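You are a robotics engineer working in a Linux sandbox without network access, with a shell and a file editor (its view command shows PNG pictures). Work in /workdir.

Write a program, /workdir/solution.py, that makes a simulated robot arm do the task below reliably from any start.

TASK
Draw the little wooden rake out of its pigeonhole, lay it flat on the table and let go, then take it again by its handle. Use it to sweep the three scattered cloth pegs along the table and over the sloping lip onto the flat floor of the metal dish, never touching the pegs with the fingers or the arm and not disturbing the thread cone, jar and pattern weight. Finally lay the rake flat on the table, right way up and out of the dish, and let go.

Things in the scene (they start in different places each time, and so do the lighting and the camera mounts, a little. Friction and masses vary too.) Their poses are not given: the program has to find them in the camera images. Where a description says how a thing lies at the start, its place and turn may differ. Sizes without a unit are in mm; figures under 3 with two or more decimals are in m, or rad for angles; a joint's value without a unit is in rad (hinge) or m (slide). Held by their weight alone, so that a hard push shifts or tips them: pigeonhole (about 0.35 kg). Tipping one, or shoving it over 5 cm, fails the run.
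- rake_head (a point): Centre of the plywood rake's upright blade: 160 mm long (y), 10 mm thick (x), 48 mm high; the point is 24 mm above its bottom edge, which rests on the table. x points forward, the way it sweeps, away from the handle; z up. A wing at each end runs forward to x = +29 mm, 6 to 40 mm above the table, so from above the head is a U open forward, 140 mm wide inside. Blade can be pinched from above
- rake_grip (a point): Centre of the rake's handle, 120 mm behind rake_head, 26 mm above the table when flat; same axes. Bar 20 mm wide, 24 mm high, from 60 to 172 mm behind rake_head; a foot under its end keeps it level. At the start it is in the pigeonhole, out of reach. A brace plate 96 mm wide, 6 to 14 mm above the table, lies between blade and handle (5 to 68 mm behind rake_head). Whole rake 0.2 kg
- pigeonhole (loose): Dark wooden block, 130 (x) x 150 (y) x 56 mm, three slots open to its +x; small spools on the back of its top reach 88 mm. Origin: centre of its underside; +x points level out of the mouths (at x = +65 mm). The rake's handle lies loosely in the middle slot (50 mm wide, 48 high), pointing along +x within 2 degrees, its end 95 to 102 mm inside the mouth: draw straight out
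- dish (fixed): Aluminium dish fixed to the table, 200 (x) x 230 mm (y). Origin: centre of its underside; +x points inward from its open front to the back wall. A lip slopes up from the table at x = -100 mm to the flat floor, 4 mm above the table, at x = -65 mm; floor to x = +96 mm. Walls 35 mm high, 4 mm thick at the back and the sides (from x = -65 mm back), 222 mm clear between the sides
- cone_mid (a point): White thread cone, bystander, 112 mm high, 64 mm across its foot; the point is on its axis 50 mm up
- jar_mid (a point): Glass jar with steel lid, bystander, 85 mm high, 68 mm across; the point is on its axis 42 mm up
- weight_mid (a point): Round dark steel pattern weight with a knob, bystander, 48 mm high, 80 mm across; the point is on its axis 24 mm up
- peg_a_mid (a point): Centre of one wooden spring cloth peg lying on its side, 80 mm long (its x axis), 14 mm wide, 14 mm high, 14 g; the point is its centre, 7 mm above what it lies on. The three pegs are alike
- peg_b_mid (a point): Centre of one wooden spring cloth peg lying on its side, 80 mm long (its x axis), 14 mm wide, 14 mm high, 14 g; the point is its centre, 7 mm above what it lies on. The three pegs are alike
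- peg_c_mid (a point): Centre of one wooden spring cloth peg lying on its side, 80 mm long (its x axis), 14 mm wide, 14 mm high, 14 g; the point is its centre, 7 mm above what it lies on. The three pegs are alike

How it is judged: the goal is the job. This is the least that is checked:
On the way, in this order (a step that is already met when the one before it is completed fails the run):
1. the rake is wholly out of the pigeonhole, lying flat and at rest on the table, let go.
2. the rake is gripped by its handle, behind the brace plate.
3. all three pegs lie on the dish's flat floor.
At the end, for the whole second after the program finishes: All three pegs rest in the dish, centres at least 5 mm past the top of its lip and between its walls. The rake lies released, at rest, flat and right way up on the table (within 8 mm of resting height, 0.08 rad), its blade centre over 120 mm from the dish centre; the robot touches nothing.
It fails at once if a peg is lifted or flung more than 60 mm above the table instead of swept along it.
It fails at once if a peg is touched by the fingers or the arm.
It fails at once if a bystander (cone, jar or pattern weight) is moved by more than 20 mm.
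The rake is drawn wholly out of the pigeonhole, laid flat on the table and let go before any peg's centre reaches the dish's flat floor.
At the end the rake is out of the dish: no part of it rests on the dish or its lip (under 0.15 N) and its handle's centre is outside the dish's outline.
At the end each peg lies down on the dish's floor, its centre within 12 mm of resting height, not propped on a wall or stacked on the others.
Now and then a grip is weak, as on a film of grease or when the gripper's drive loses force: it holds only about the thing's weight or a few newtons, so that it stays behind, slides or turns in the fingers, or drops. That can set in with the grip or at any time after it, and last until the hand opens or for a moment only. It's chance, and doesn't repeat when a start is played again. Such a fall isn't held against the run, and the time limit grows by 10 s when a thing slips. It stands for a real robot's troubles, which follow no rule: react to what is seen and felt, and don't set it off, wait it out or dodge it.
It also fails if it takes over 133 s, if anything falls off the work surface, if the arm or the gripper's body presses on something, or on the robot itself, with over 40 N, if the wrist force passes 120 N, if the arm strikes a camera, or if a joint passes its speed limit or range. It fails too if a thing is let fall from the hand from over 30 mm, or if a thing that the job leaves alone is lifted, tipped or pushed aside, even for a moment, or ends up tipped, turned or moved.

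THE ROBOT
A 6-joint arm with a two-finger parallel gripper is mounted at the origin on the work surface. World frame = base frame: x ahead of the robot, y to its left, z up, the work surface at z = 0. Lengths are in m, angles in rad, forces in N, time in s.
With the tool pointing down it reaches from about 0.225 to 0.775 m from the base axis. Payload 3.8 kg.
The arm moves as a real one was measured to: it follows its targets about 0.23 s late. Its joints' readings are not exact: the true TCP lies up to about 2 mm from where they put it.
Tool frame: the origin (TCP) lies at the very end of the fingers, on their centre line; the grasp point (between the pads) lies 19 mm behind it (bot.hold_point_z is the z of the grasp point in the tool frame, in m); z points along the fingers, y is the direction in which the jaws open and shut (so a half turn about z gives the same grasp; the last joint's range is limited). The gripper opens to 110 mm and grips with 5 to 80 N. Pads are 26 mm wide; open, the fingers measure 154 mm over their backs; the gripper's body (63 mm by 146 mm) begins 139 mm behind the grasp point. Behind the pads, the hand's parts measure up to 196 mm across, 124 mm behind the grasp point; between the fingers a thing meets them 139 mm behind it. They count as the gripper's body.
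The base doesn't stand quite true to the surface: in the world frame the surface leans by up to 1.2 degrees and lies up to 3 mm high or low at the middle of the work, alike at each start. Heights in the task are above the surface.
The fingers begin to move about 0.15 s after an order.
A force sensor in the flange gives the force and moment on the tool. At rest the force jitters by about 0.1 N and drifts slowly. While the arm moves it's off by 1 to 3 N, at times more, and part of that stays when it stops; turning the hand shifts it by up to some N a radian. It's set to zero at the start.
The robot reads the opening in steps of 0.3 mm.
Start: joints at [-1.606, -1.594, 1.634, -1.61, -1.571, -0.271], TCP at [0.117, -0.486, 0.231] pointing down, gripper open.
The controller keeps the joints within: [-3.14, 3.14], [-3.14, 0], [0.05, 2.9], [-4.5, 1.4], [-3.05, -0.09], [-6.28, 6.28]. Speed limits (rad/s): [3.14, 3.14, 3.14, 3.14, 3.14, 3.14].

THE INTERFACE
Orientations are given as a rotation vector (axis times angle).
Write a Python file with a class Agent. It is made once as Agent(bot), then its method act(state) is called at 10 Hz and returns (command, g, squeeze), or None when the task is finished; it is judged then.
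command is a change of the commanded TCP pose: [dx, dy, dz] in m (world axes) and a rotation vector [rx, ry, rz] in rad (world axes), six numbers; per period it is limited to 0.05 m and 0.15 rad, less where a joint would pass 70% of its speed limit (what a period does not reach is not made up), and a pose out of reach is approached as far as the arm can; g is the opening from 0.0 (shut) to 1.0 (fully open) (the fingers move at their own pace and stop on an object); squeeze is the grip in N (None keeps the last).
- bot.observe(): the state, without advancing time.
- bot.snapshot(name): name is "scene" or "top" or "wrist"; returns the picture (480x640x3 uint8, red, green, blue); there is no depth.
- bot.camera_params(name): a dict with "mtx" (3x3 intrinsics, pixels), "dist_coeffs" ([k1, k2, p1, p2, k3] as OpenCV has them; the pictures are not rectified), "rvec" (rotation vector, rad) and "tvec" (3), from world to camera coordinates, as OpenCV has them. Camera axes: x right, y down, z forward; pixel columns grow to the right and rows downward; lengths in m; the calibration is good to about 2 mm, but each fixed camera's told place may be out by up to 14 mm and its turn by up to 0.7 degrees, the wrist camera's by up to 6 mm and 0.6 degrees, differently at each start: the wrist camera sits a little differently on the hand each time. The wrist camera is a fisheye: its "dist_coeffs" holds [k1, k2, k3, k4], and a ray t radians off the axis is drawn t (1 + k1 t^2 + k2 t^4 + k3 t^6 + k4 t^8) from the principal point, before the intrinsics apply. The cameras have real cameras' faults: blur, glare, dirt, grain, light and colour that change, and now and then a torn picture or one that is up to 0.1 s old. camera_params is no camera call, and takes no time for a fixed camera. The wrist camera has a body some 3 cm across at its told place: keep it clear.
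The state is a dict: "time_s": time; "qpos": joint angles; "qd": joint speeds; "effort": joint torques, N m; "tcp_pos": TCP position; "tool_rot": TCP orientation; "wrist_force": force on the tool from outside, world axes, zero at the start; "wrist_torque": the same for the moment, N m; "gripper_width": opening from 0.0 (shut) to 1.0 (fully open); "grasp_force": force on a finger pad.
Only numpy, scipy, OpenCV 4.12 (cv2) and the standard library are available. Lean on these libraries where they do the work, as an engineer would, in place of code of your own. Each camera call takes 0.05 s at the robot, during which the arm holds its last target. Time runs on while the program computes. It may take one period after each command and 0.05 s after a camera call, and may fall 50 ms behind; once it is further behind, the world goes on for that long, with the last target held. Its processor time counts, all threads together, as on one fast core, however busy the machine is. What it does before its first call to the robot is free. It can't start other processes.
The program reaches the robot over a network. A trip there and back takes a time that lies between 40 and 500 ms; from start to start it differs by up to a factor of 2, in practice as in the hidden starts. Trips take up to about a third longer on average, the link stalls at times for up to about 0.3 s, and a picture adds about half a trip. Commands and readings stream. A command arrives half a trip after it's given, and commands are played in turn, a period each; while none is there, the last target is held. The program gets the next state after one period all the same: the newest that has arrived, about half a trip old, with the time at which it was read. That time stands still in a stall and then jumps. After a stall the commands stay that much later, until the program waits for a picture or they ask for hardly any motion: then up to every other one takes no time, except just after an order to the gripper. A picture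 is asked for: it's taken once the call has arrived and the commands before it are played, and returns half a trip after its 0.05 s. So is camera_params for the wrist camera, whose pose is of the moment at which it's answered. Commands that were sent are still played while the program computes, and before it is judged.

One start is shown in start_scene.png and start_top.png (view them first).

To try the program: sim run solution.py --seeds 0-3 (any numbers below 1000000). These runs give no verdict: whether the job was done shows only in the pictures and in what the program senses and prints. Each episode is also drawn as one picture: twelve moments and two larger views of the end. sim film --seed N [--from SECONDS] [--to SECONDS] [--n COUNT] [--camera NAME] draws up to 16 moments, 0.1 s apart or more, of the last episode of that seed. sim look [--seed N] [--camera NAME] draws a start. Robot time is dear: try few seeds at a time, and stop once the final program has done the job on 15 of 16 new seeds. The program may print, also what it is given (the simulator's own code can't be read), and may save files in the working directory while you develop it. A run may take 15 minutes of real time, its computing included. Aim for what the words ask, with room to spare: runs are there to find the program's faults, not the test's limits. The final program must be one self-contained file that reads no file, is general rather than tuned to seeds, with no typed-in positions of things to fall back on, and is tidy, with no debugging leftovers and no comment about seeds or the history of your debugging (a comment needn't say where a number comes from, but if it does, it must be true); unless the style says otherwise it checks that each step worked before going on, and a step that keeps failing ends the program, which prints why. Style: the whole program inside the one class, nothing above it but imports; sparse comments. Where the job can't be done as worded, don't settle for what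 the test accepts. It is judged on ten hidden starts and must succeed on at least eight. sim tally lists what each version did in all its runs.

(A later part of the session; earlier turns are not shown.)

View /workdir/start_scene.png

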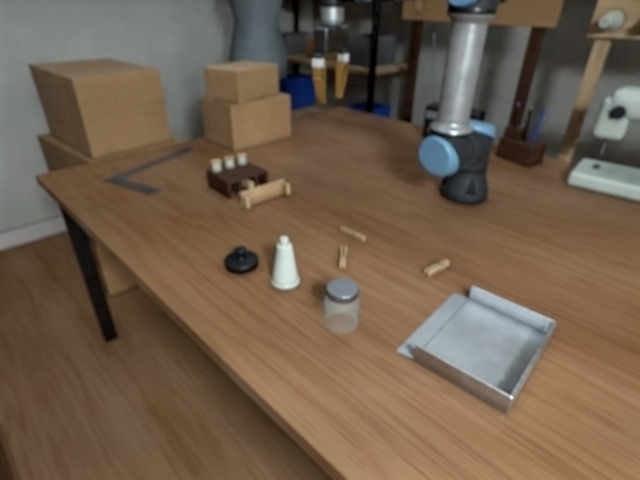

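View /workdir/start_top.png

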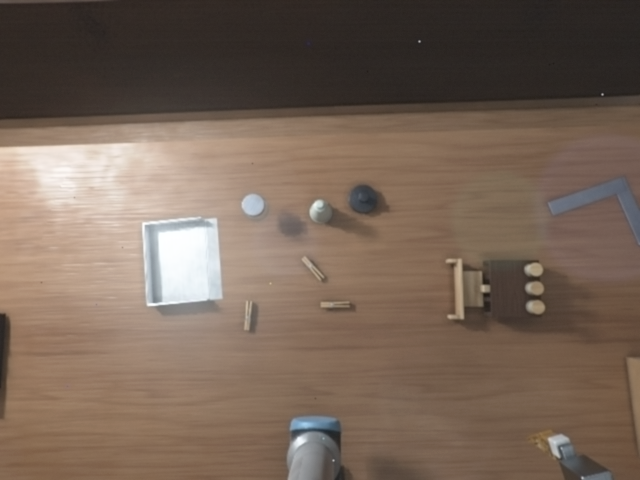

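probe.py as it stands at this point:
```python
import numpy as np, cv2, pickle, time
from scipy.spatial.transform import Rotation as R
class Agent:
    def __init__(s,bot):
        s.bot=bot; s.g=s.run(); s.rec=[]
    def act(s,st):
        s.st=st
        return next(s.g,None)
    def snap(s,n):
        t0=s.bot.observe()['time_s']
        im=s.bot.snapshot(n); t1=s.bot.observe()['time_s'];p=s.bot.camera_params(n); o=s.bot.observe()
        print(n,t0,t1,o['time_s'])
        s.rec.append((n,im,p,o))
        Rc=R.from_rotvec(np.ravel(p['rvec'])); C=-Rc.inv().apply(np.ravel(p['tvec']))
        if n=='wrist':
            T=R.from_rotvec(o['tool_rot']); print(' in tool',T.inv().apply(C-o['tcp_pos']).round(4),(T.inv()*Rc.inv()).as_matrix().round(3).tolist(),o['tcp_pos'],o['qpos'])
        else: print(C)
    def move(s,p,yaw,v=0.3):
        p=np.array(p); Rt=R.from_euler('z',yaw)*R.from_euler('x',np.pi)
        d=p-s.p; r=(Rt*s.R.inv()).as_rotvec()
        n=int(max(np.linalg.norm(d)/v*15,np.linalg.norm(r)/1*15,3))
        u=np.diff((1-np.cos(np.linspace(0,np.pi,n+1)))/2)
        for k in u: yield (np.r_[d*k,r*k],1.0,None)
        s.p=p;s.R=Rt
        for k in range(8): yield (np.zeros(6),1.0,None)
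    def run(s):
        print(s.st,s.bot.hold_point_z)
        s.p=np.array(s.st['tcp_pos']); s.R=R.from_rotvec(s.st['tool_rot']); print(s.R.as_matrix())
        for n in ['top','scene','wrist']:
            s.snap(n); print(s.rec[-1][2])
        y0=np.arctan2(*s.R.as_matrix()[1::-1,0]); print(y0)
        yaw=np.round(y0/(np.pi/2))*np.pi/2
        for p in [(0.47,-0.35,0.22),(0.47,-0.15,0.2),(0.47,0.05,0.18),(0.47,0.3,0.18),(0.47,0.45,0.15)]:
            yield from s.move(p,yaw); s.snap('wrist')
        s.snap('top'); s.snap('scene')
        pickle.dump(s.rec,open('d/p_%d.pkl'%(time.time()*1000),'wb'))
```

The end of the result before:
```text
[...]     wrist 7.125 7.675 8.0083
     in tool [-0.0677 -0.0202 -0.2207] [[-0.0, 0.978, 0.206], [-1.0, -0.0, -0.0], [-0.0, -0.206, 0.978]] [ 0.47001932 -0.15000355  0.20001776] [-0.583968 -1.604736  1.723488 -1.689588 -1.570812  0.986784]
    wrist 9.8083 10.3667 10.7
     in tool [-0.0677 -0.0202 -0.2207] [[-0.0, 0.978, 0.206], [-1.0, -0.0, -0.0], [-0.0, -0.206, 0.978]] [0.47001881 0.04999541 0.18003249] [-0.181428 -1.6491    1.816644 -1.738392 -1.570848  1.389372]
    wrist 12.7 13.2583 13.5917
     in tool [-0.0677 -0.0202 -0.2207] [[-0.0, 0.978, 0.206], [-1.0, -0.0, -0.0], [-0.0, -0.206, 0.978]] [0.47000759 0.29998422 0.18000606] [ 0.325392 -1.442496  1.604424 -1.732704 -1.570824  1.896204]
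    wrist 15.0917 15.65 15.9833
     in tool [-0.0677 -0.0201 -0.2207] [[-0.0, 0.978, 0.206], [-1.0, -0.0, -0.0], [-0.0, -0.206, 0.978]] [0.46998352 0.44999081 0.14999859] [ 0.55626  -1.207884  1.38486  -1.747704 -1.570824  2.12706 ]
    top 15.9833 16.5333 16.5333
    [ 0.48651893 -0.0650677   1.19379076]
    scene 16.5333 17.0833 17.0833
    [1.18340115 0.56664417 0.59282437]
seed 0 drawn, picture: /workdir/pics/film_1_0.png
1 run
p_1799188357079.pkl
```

```bash
cd /workdir; python3 -c "
import cv2,numpy as np,pickle,glob
r=pickle.load(open(glob.glob('d/p_*')[0],'rb'))
I=[x[1][...,::-1] for x in r[3:8]+r[9:]]
cv2.imwrite('m.png',np.vstack([np.hstack(I[0:3]),np.hstack(I[3:6])]))"
```

View /workdir/m.png

View /workdir/pics/film_1_0.png

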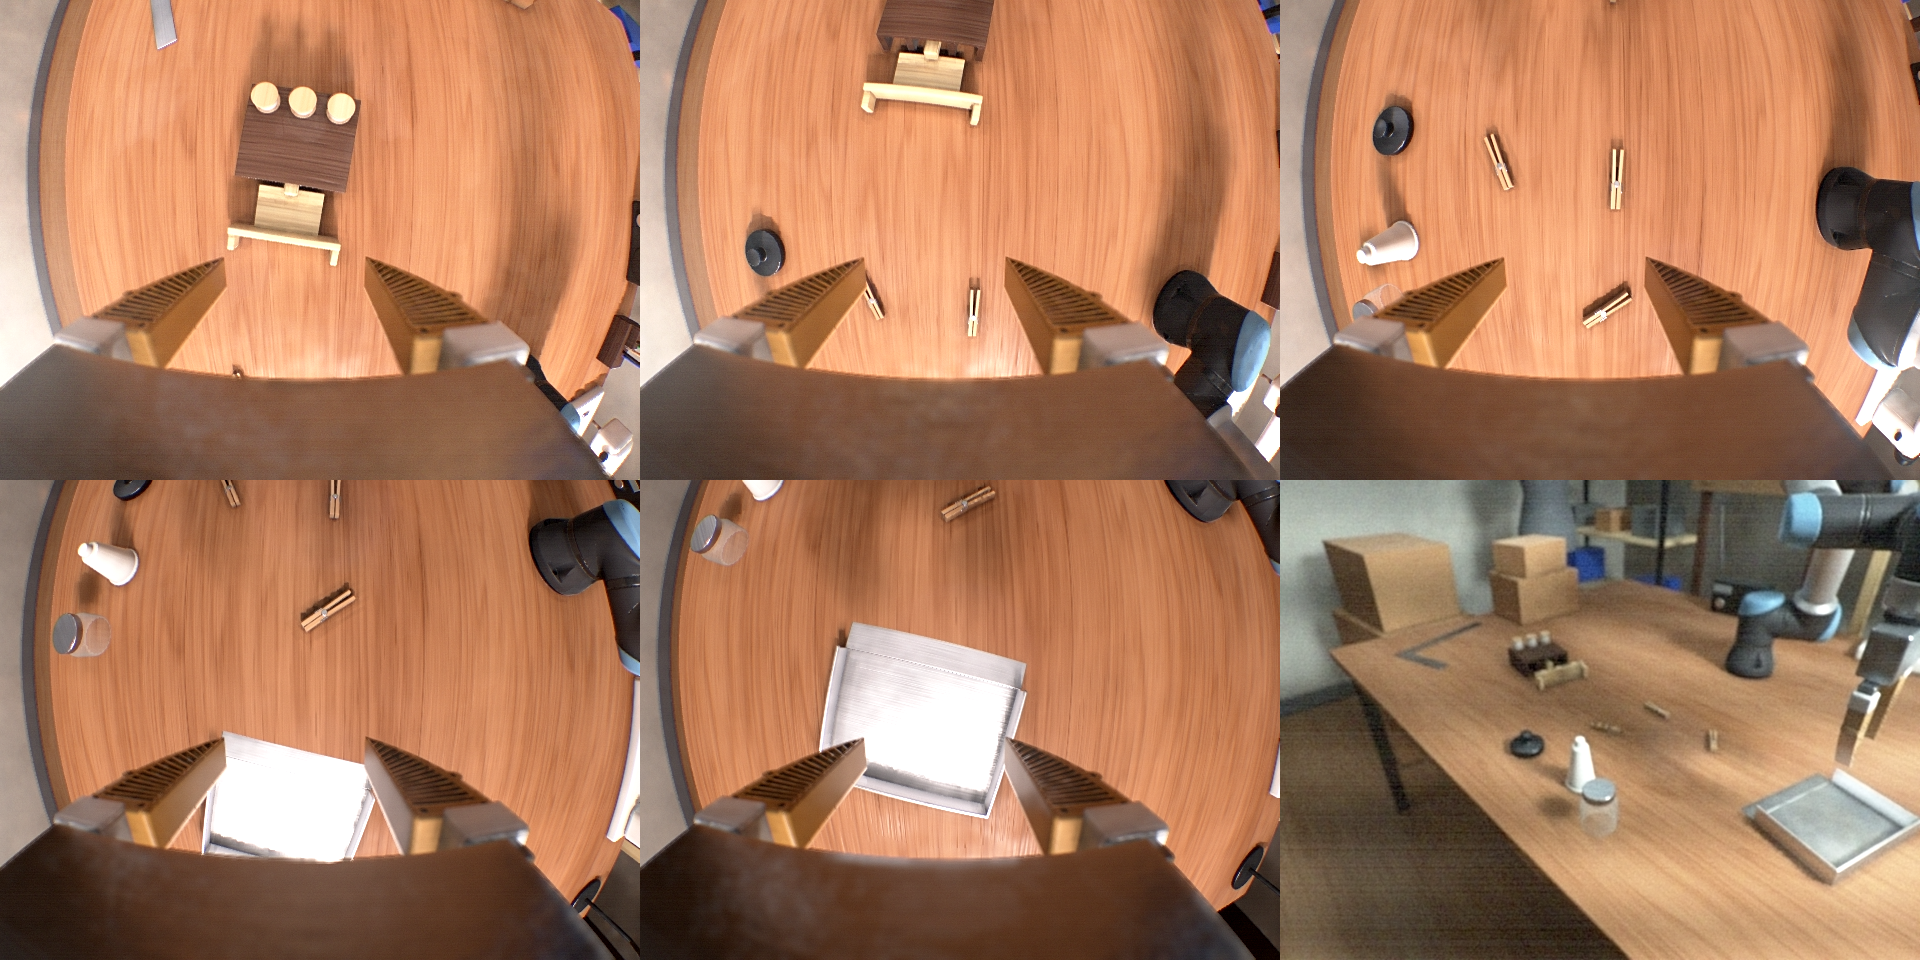

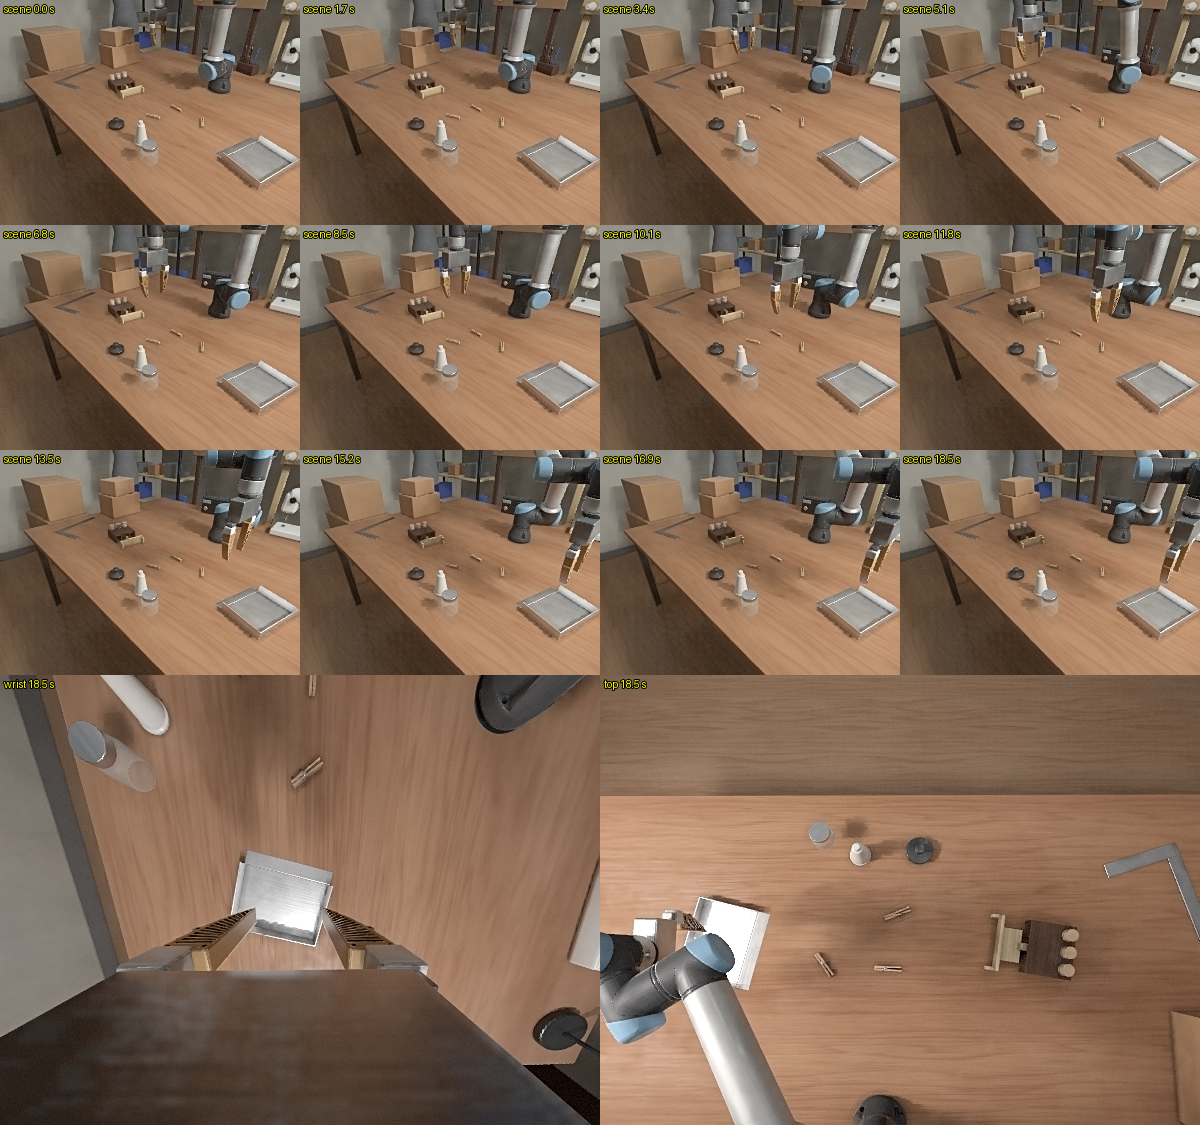

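```bash
cd /workdir; cat > t1.py <<'E'
import cv2,numpy as np,pickle,glob,time
from scipy.spatial.transform import Rotation as R
r=pickle.load(open(glob.glob('d/p_*')[0],'rb'))
def ortho(x,z=0,res=0.001):
    n,im,p,o=x
    X,Y=np.meshgrid(np.arange(.85,.15,-res),np.arange(.65,-.65,-res),indexing='ij')
    P=np.stack([X,Y,X*0+z],-1)
    c=P@R.from_rotvec(p['rvec']).as_matrix().T+p['tvec']
    rr=np.hypot(c[...,0],c[...,1])+1e-9;k=p['dist_coeffs']
    if n=='wrist':
        t=np.arctan2(rr,c[...,2]);d=t*(1+k[0]*t**2+k[1]*t**4+k[2]*t**6+k[3]*t**8)
    else:
        t=rr/c[...,2];d=t*(1+k[0]*t**2+k[1]*t**4)
    K=p['mtx'];u=K[0,0]*d*c[...,0]/rr+K[0,2];v=K[1,1]*d*c[...,1]/rr+K[1,2]
    return cv2.remap(im,u.astype('f4'),v.astype('f4'),cv2.INTER_CUBIC)[...,::-1]
a=ortho(r[5]);b=ortho(r[4]);t=ortho(r[0])
def hp(a):
    g=np.log(cv2.cvtColor(a,cv2.COLOR_BGR2GRAY).astype('f4')+10);return cv2.cvtColor(np.clip(128+1500*(cv2.GaussianBlur(g,None,1.2)-cv2.GaussianBlur(g,None,8)),0,255).astype('u1'),cv2.COLOR_GRAY2BGR)
cv2.imwrite('m.png',np.vstack([np.hstack([a[:,400:1200],t[:,400:1200]]),np.hstack([hp(a)[:,400:1200],hp(b)[:,400:1200]])]))
z=lambda im,x,y,w=200:cv2.resize(im[y:y+w,x:x+w,::-1],(800,800),interpolation=cv2.INTER_CUBIC)
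cv2.imwrite('m2.png',np.vstack([np.hstack([z(r[5][1],180,120,220),z(r[3][1],190,75,210)]),np.hstack([z(r[4][1],190,0),z(r[7][1],160,120,240)])]))
E
python3 t1.py
```

View /workdir/m.png

View /workdir/m2.png

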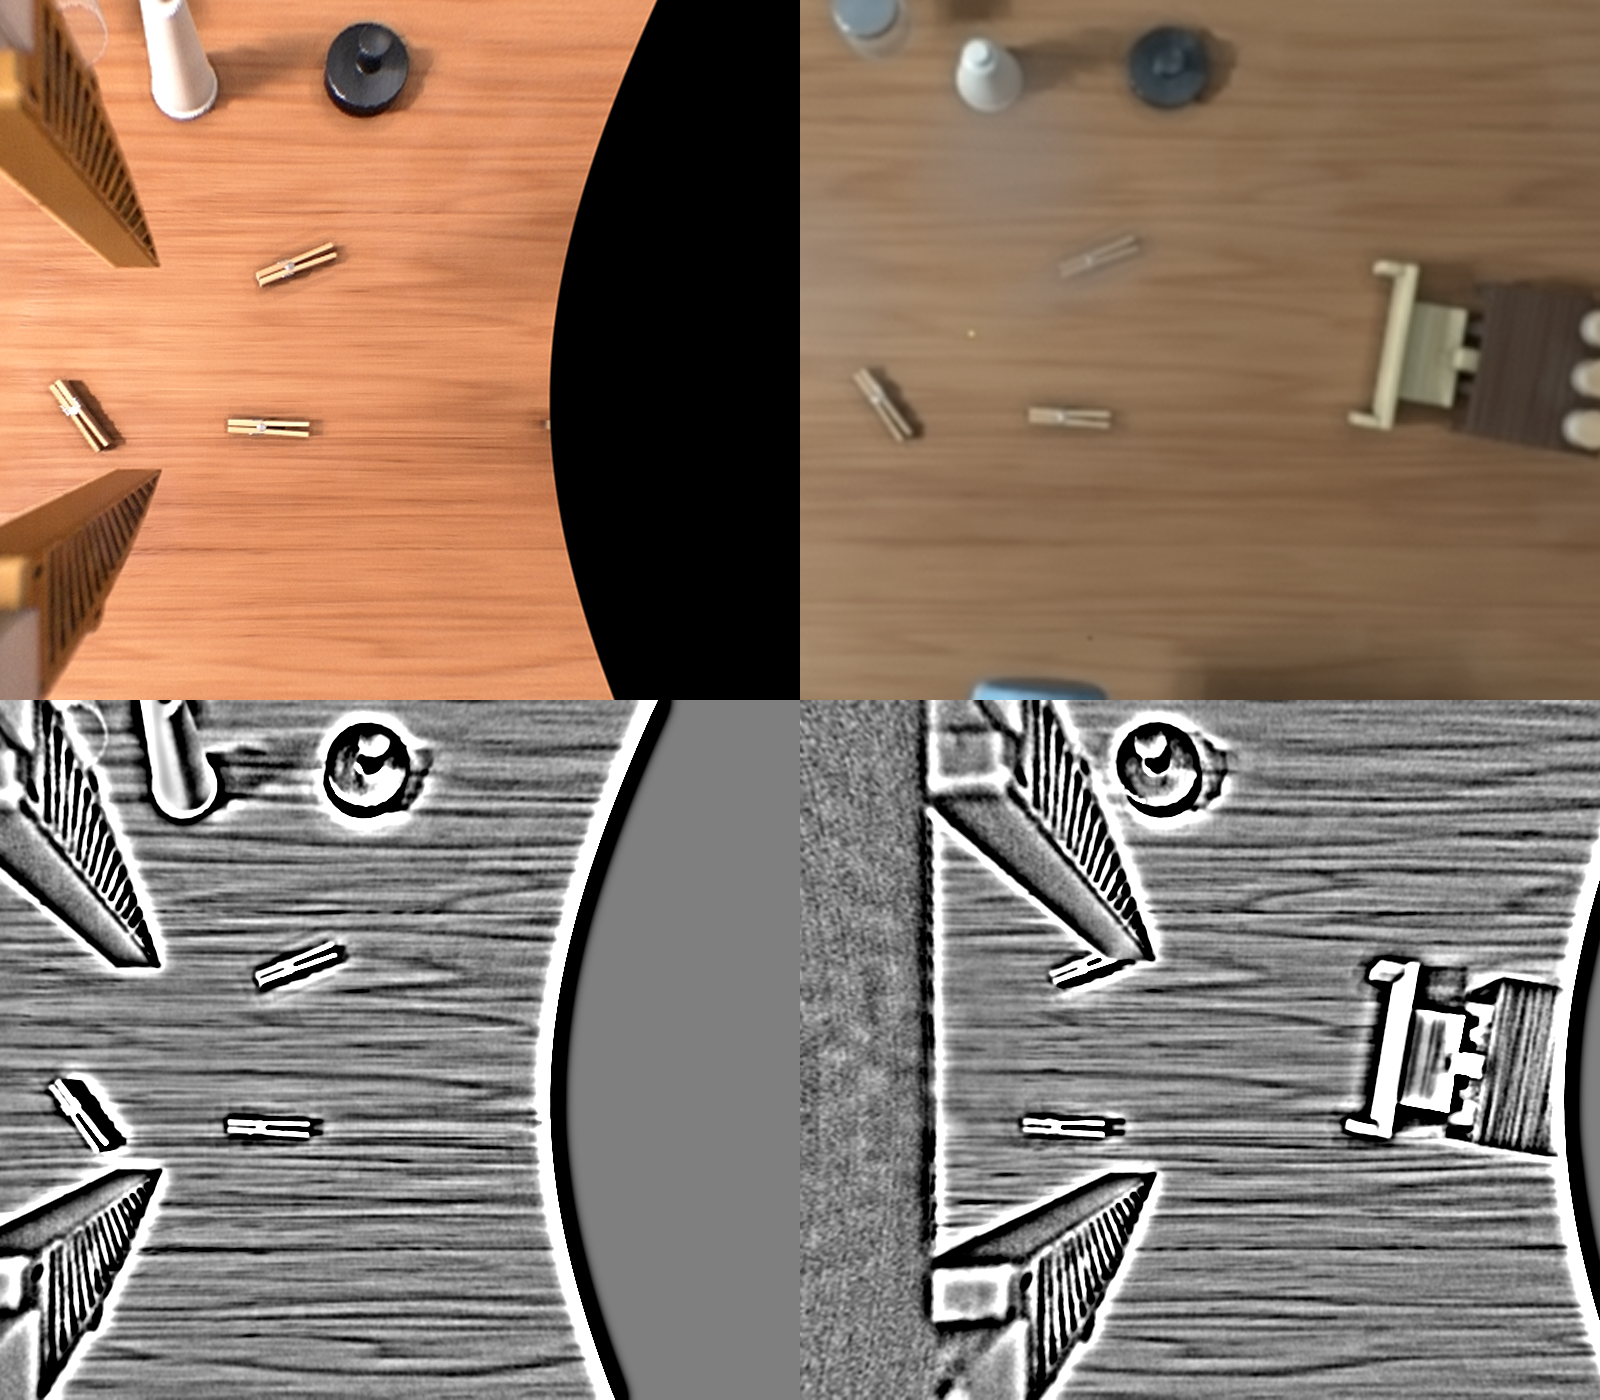

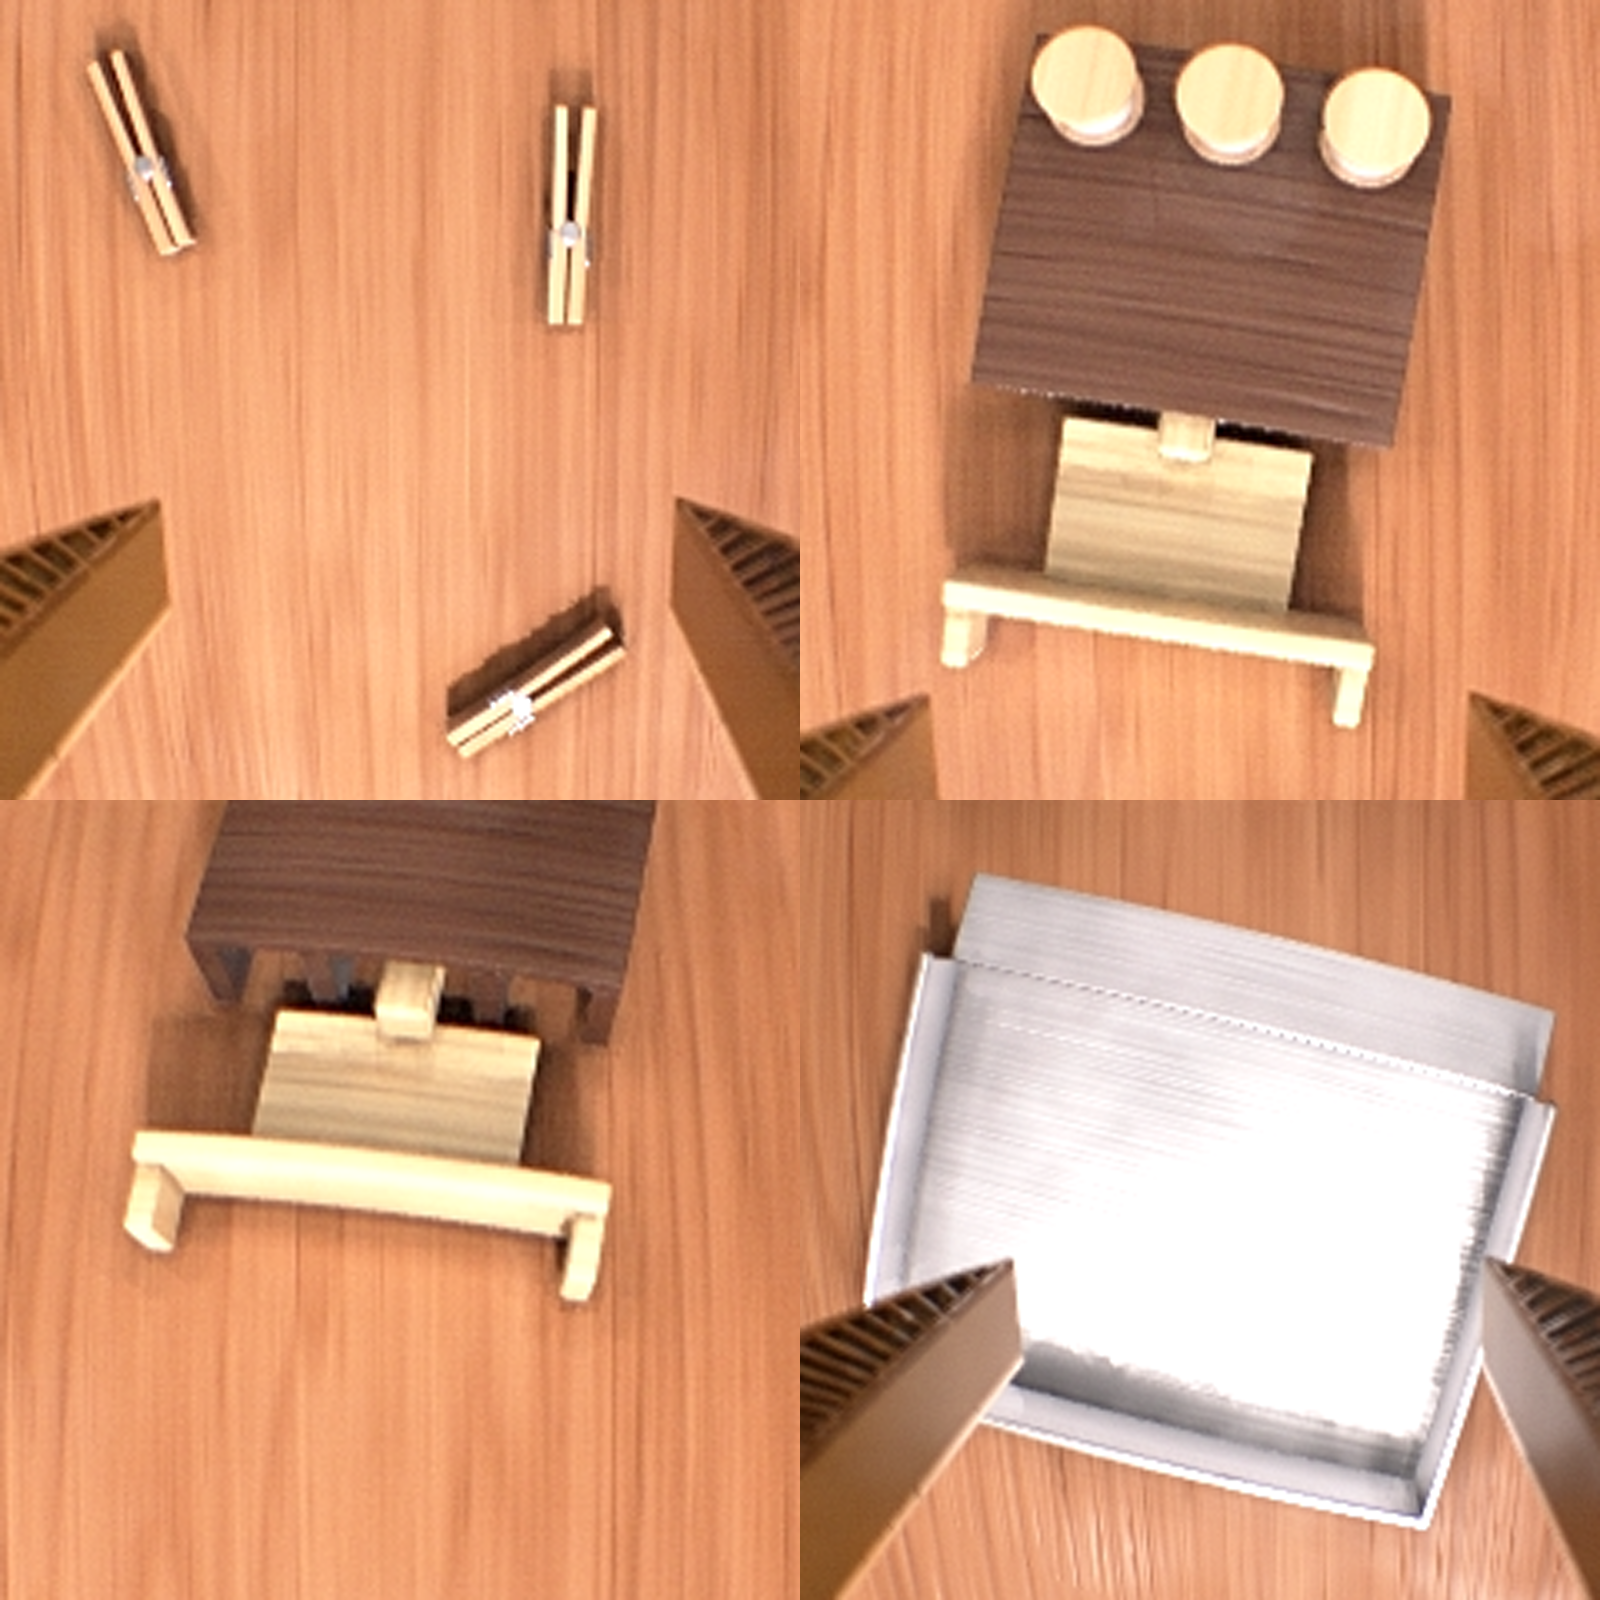

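```bash
cd /workdir; mkdir -p tops; for s in $(seq 0 39); do f=$(sim look --seed $s --camera top | awk '{print $2}'); cp $f tops/$s.png; done
python3 -c "
import cv2,numpy as np
I=[cv2.imread(f'tops/{i}.png')[120:380,50:550] for i in range(6,34)]
cv2.imwrite('m.png',np.vstack([np.hstack(I[i:i+4]) for i in range(0,28,4)]))"
```

View /workdir/m.png

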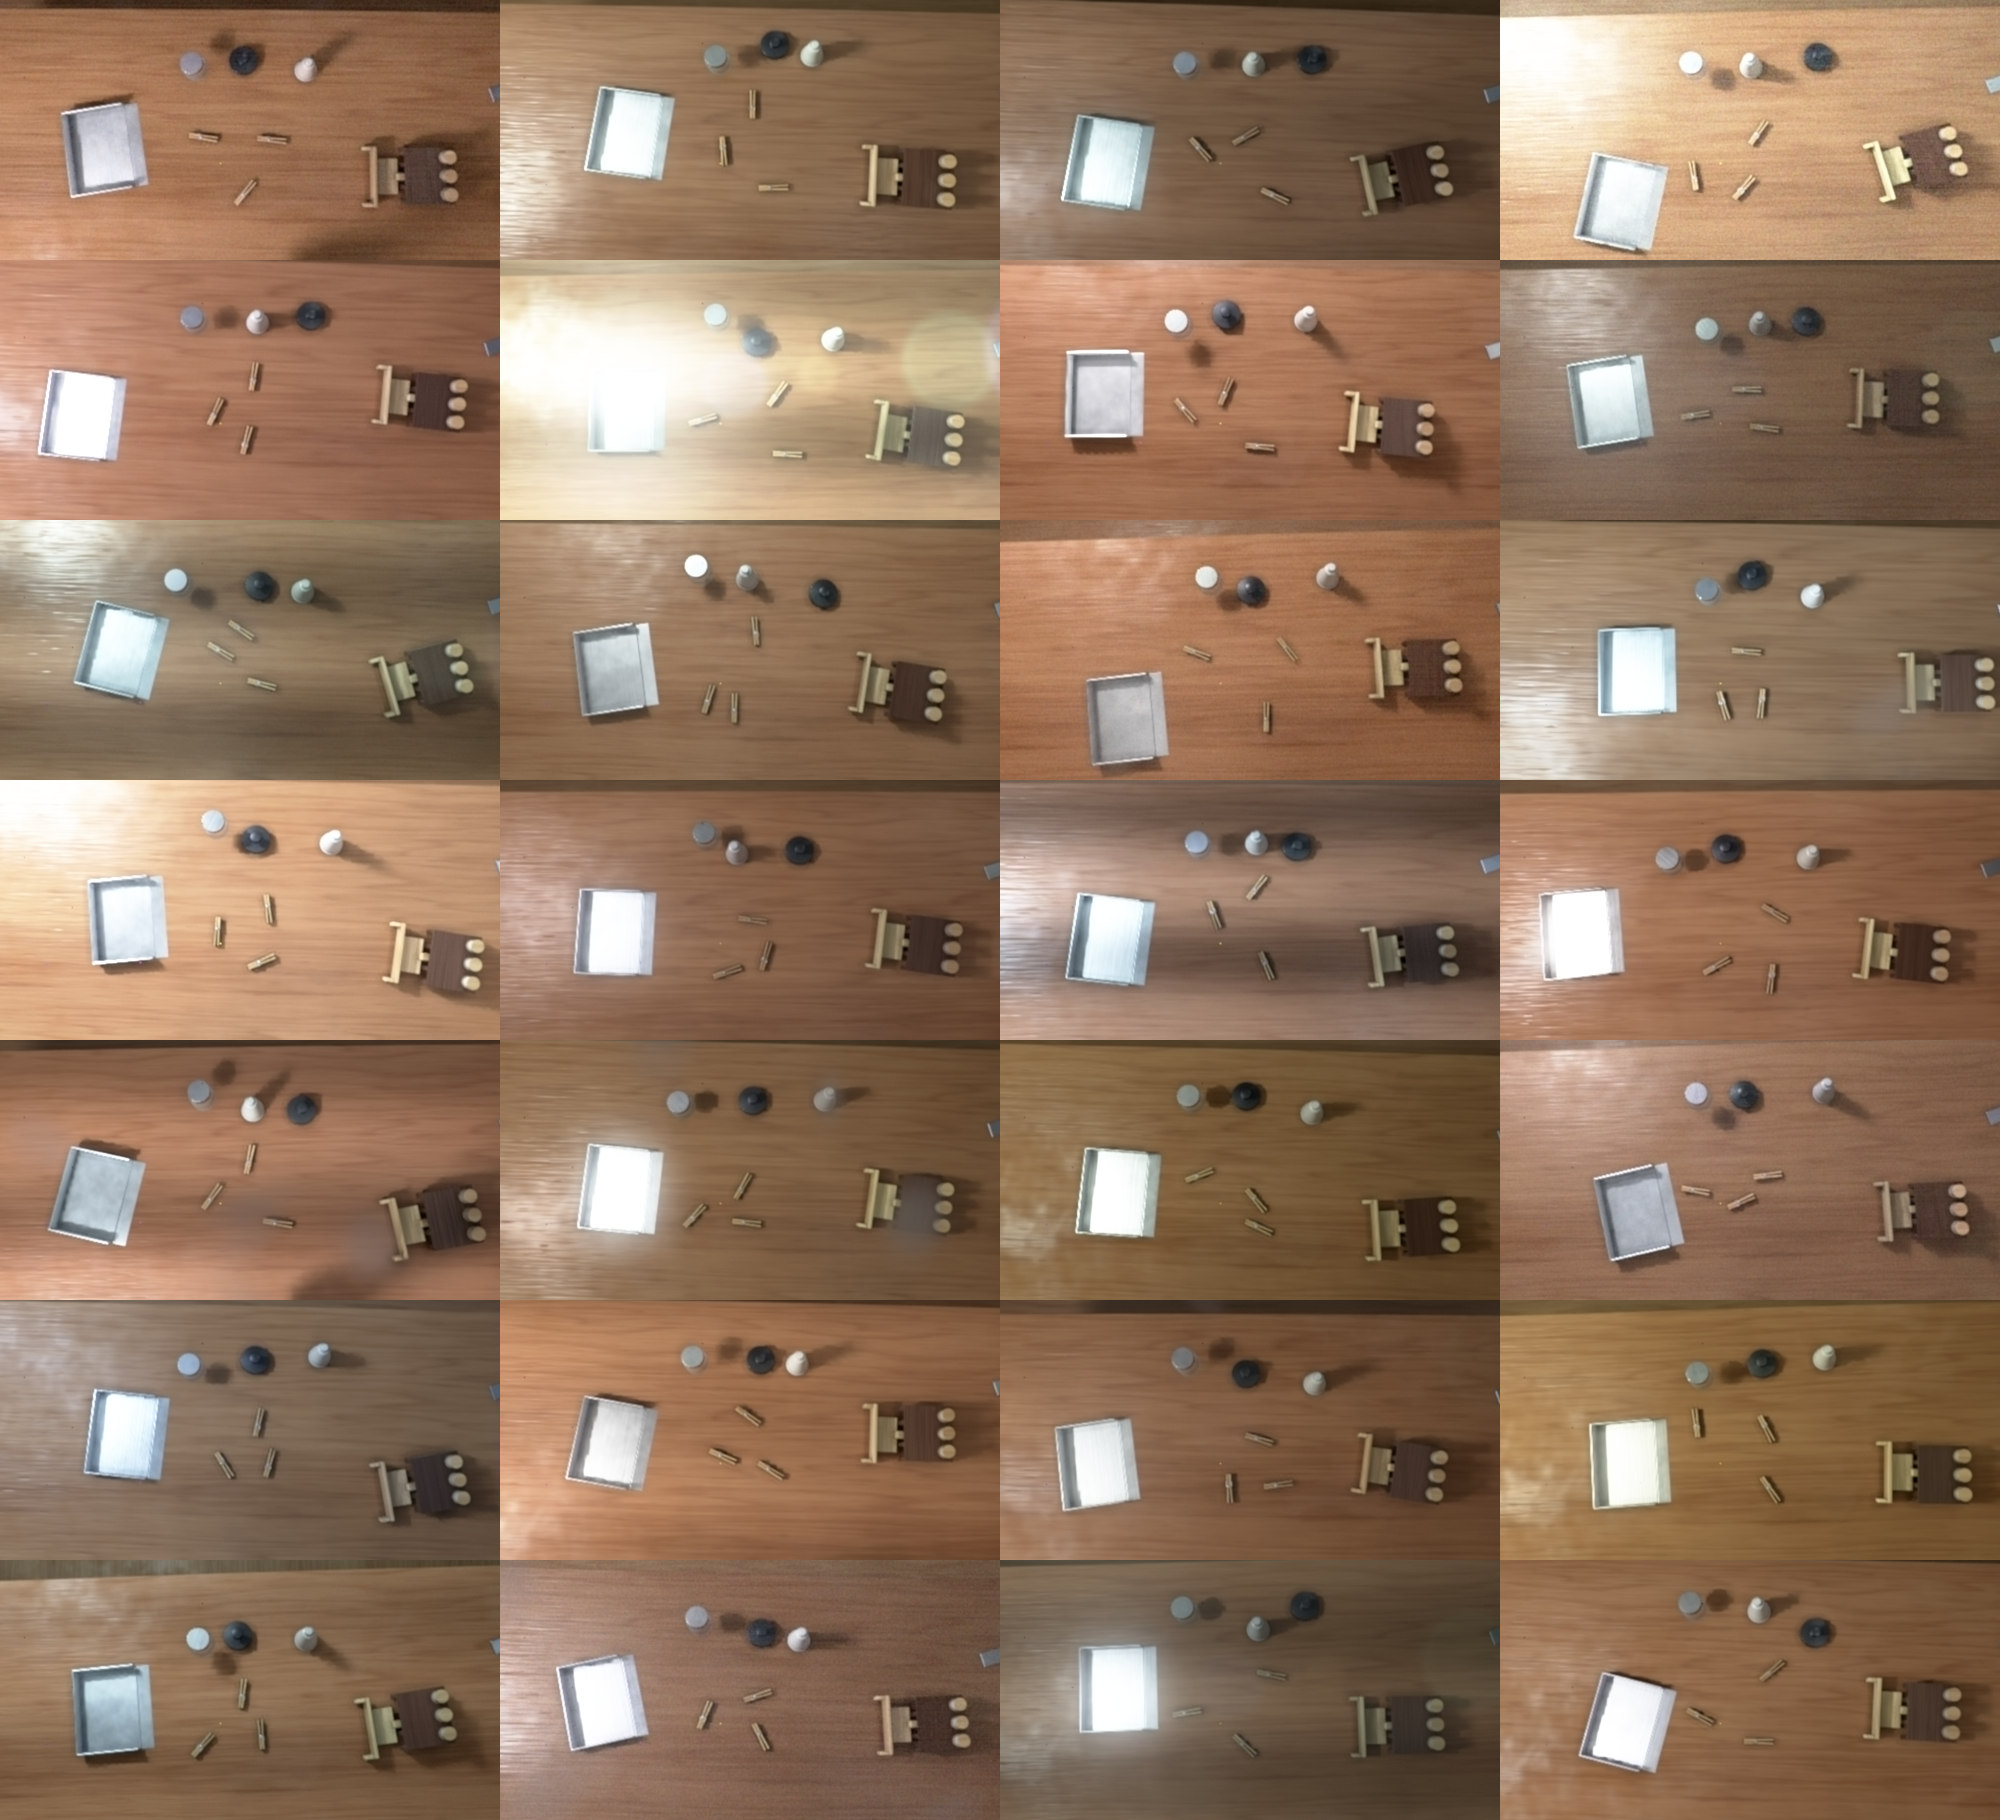

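```bash
cd /workdir; rm d/*; python3 - <<'E'
s=open('probe.py').read()
i=s.index("    def run(s):")
s=s[:i].replace("print(n,t0,t1,o['time_s'])","print(n,round(t1-t0,2),end=' ')").replace(",o['tcp_pos'],o['qpos'])",")").replace("range(8)","range(4)")+'''    def run(s):
        s.p=np.array(s.st['tcp_pos']); s.R=R.from_rotvec(s.st['tool_rot'])
        for n in ['top','scene']: s.snap(n)
        for p,y in [((0.45,-0.2,0.22),135),((0.52,0.05,0.22),180),((0.42,0.28,0.22),225),((0.47,-0.12,0.2),270),((0.42,-0.32,0.12),180)]:
            yield from s.move(p,np.radians(y),0.45); s.snap('wrist')
        pickle.dump(s.rec,open('d/p_%d.pkl'%(time.time()*1000),'wb'))
'''
open('probe.py','w').write(s)
E
for s in 11 9 20 4 14; do sim run probe.py --seeds $s | head -7; mv d/p_* d/s$s.pkl; done
python3 -c "
import cv2,numpy as np,pickle,glob
I=[np.hstack([cv2.resize(x[1][...,::-1],(400,300),interpolation=cv2.INTER_AREA) for x in pickle.load(open(f'd/s{s}.pkl','rb'))[2:]]) for s in (11,9,20,4,14)]
cv2.imwrite('m.png',np.vstack(I))"
```

View /workdir/m.png

```text
seed 11: ran (15.37 s)
  peaks (forces smoothed over 0.04 s; joint_speed as a share of its limit): {'wrist_N': 1.48, 'joint_speed': 0.61}
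  printed:
    top 0.35 [ 0.46541878 -0.06266237  1.22201969]
    scene 0.48 [1.17701475 0.58540619 0.57183423]
    wrist 0.49  in tool [-0.0677 -0.0202 -0.2206] [[-0.0, 0.978, 0.206], [-1.0, -0.0, -0.0], [-0.0, -0.206, 0.978]]
    wrist 0.49  in tool [-0.0677 -0.0201 -0.2207] [[-0.0, 0.978, 0.206], [-1.0, -0.0, -0.0], [-0.0, -0.206, 0.978]]
seed 9: ran (16.1 s)
  peaks (forces smoothed over 0.04 s; joint_speed as a share of its limit): {'wrist_N': 1.48, 'joint_speed': 0.61}
  printed:
    top 0.38 [ 0.47833083 -0.05054007  1.21714601]
    scene 0.55 [1.18654624 0.57831312 0.56190353]
    wrist 0.57  in tool [-0.0677 -0.0202 -0.2207] [[-0.0, 0.978, 0.206], [-1.0, -0.0, -0.0], [-0.0, -0.206, 0.978]]
    wrist 0.58  in tool [-0.0677 -0.0202 -0.2206] [[-0.0, 0.978, 0.206], [-1.0, -0.0, -0.0], [-0.0, -0.206, 0.978]]
seed 20: ran (16.73 s)
  peaks (forces smoothed over 0.04 s; joint_speed as a share of its limit): {'wrist_N': 1.48, 'joint_speed': 0.61}
  printed:
    top 0.43 [ 0.49537639 -0.03782862  1.22393494]
    scene 0.62 [1.19366425 0.55371711 0.59203562]
    wrist 0.61  in tool [-0.0676 -0.0202 -0.2206] [[-0.0, 0.978, 0.206], [-1.0, -0.0, -0.0], [-0.0, -0.206, 0.978]]
    wrist 0.62  in tool [-0.0677 -0.0202 -0.2207] [[-0.0, 0.978, 0.206], [-1.0, -0.0, -0.0], [-0.0, -0.206, 0.978]]
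seed 4: ran (15.97 s)
  peaks (forces smoothed over 0.04 s; joint_speed as a share of its limit): {'wrist_N': 1.48, 'joint_speed': 0.61}
  printed:
    top 0.38 [ 0.46158569 -0.06587731  1.20798764]
    scene 0.54 [1.19890608 0.58840093 0.57945798]
    wrist 0.55  in tool [-0.0676 -0.0201 -0.2207] [[-0.0, 0.978, 0.206], [-1.0, -0.0, -0.0], [-0.0, -0.206, 0.978]]
    wrist 0.57  in tool [-0.0677 -0.0202 -0.2206] [[-0.0, 0.978, 0.206], [-1.0, -0.0, -0.0], [-0.0, -0.206, 0.978]]
seed 14: ran (14.52 s)
  peaks (forces smoothed over 0.04 s; joint_speed as a share of its limit): {'wrist_N': 1.48, 'joint_speed': 0.61}
  printed:
    top 0.28 [ 0.49299093 -0.04761306  1.21038603]
    scene 0.4 [1.20028175 0.56308255 0.5675054 ]
    wrist 0.41  in tool [-0.0677 -0.0202 -0.2207] [[-0.0, 0.978, 0.206], [-1.0, -0.0, -0.0], [-0.0, -0.206, 0.978]]
    wrist 0.41  in tool [-0.0677 -0.0201 -0.2207] [[-0.0, 0.978, 0.206], [-1.0, -0.0, -0.0], [-0.0, -0.206, 0.978]]
```

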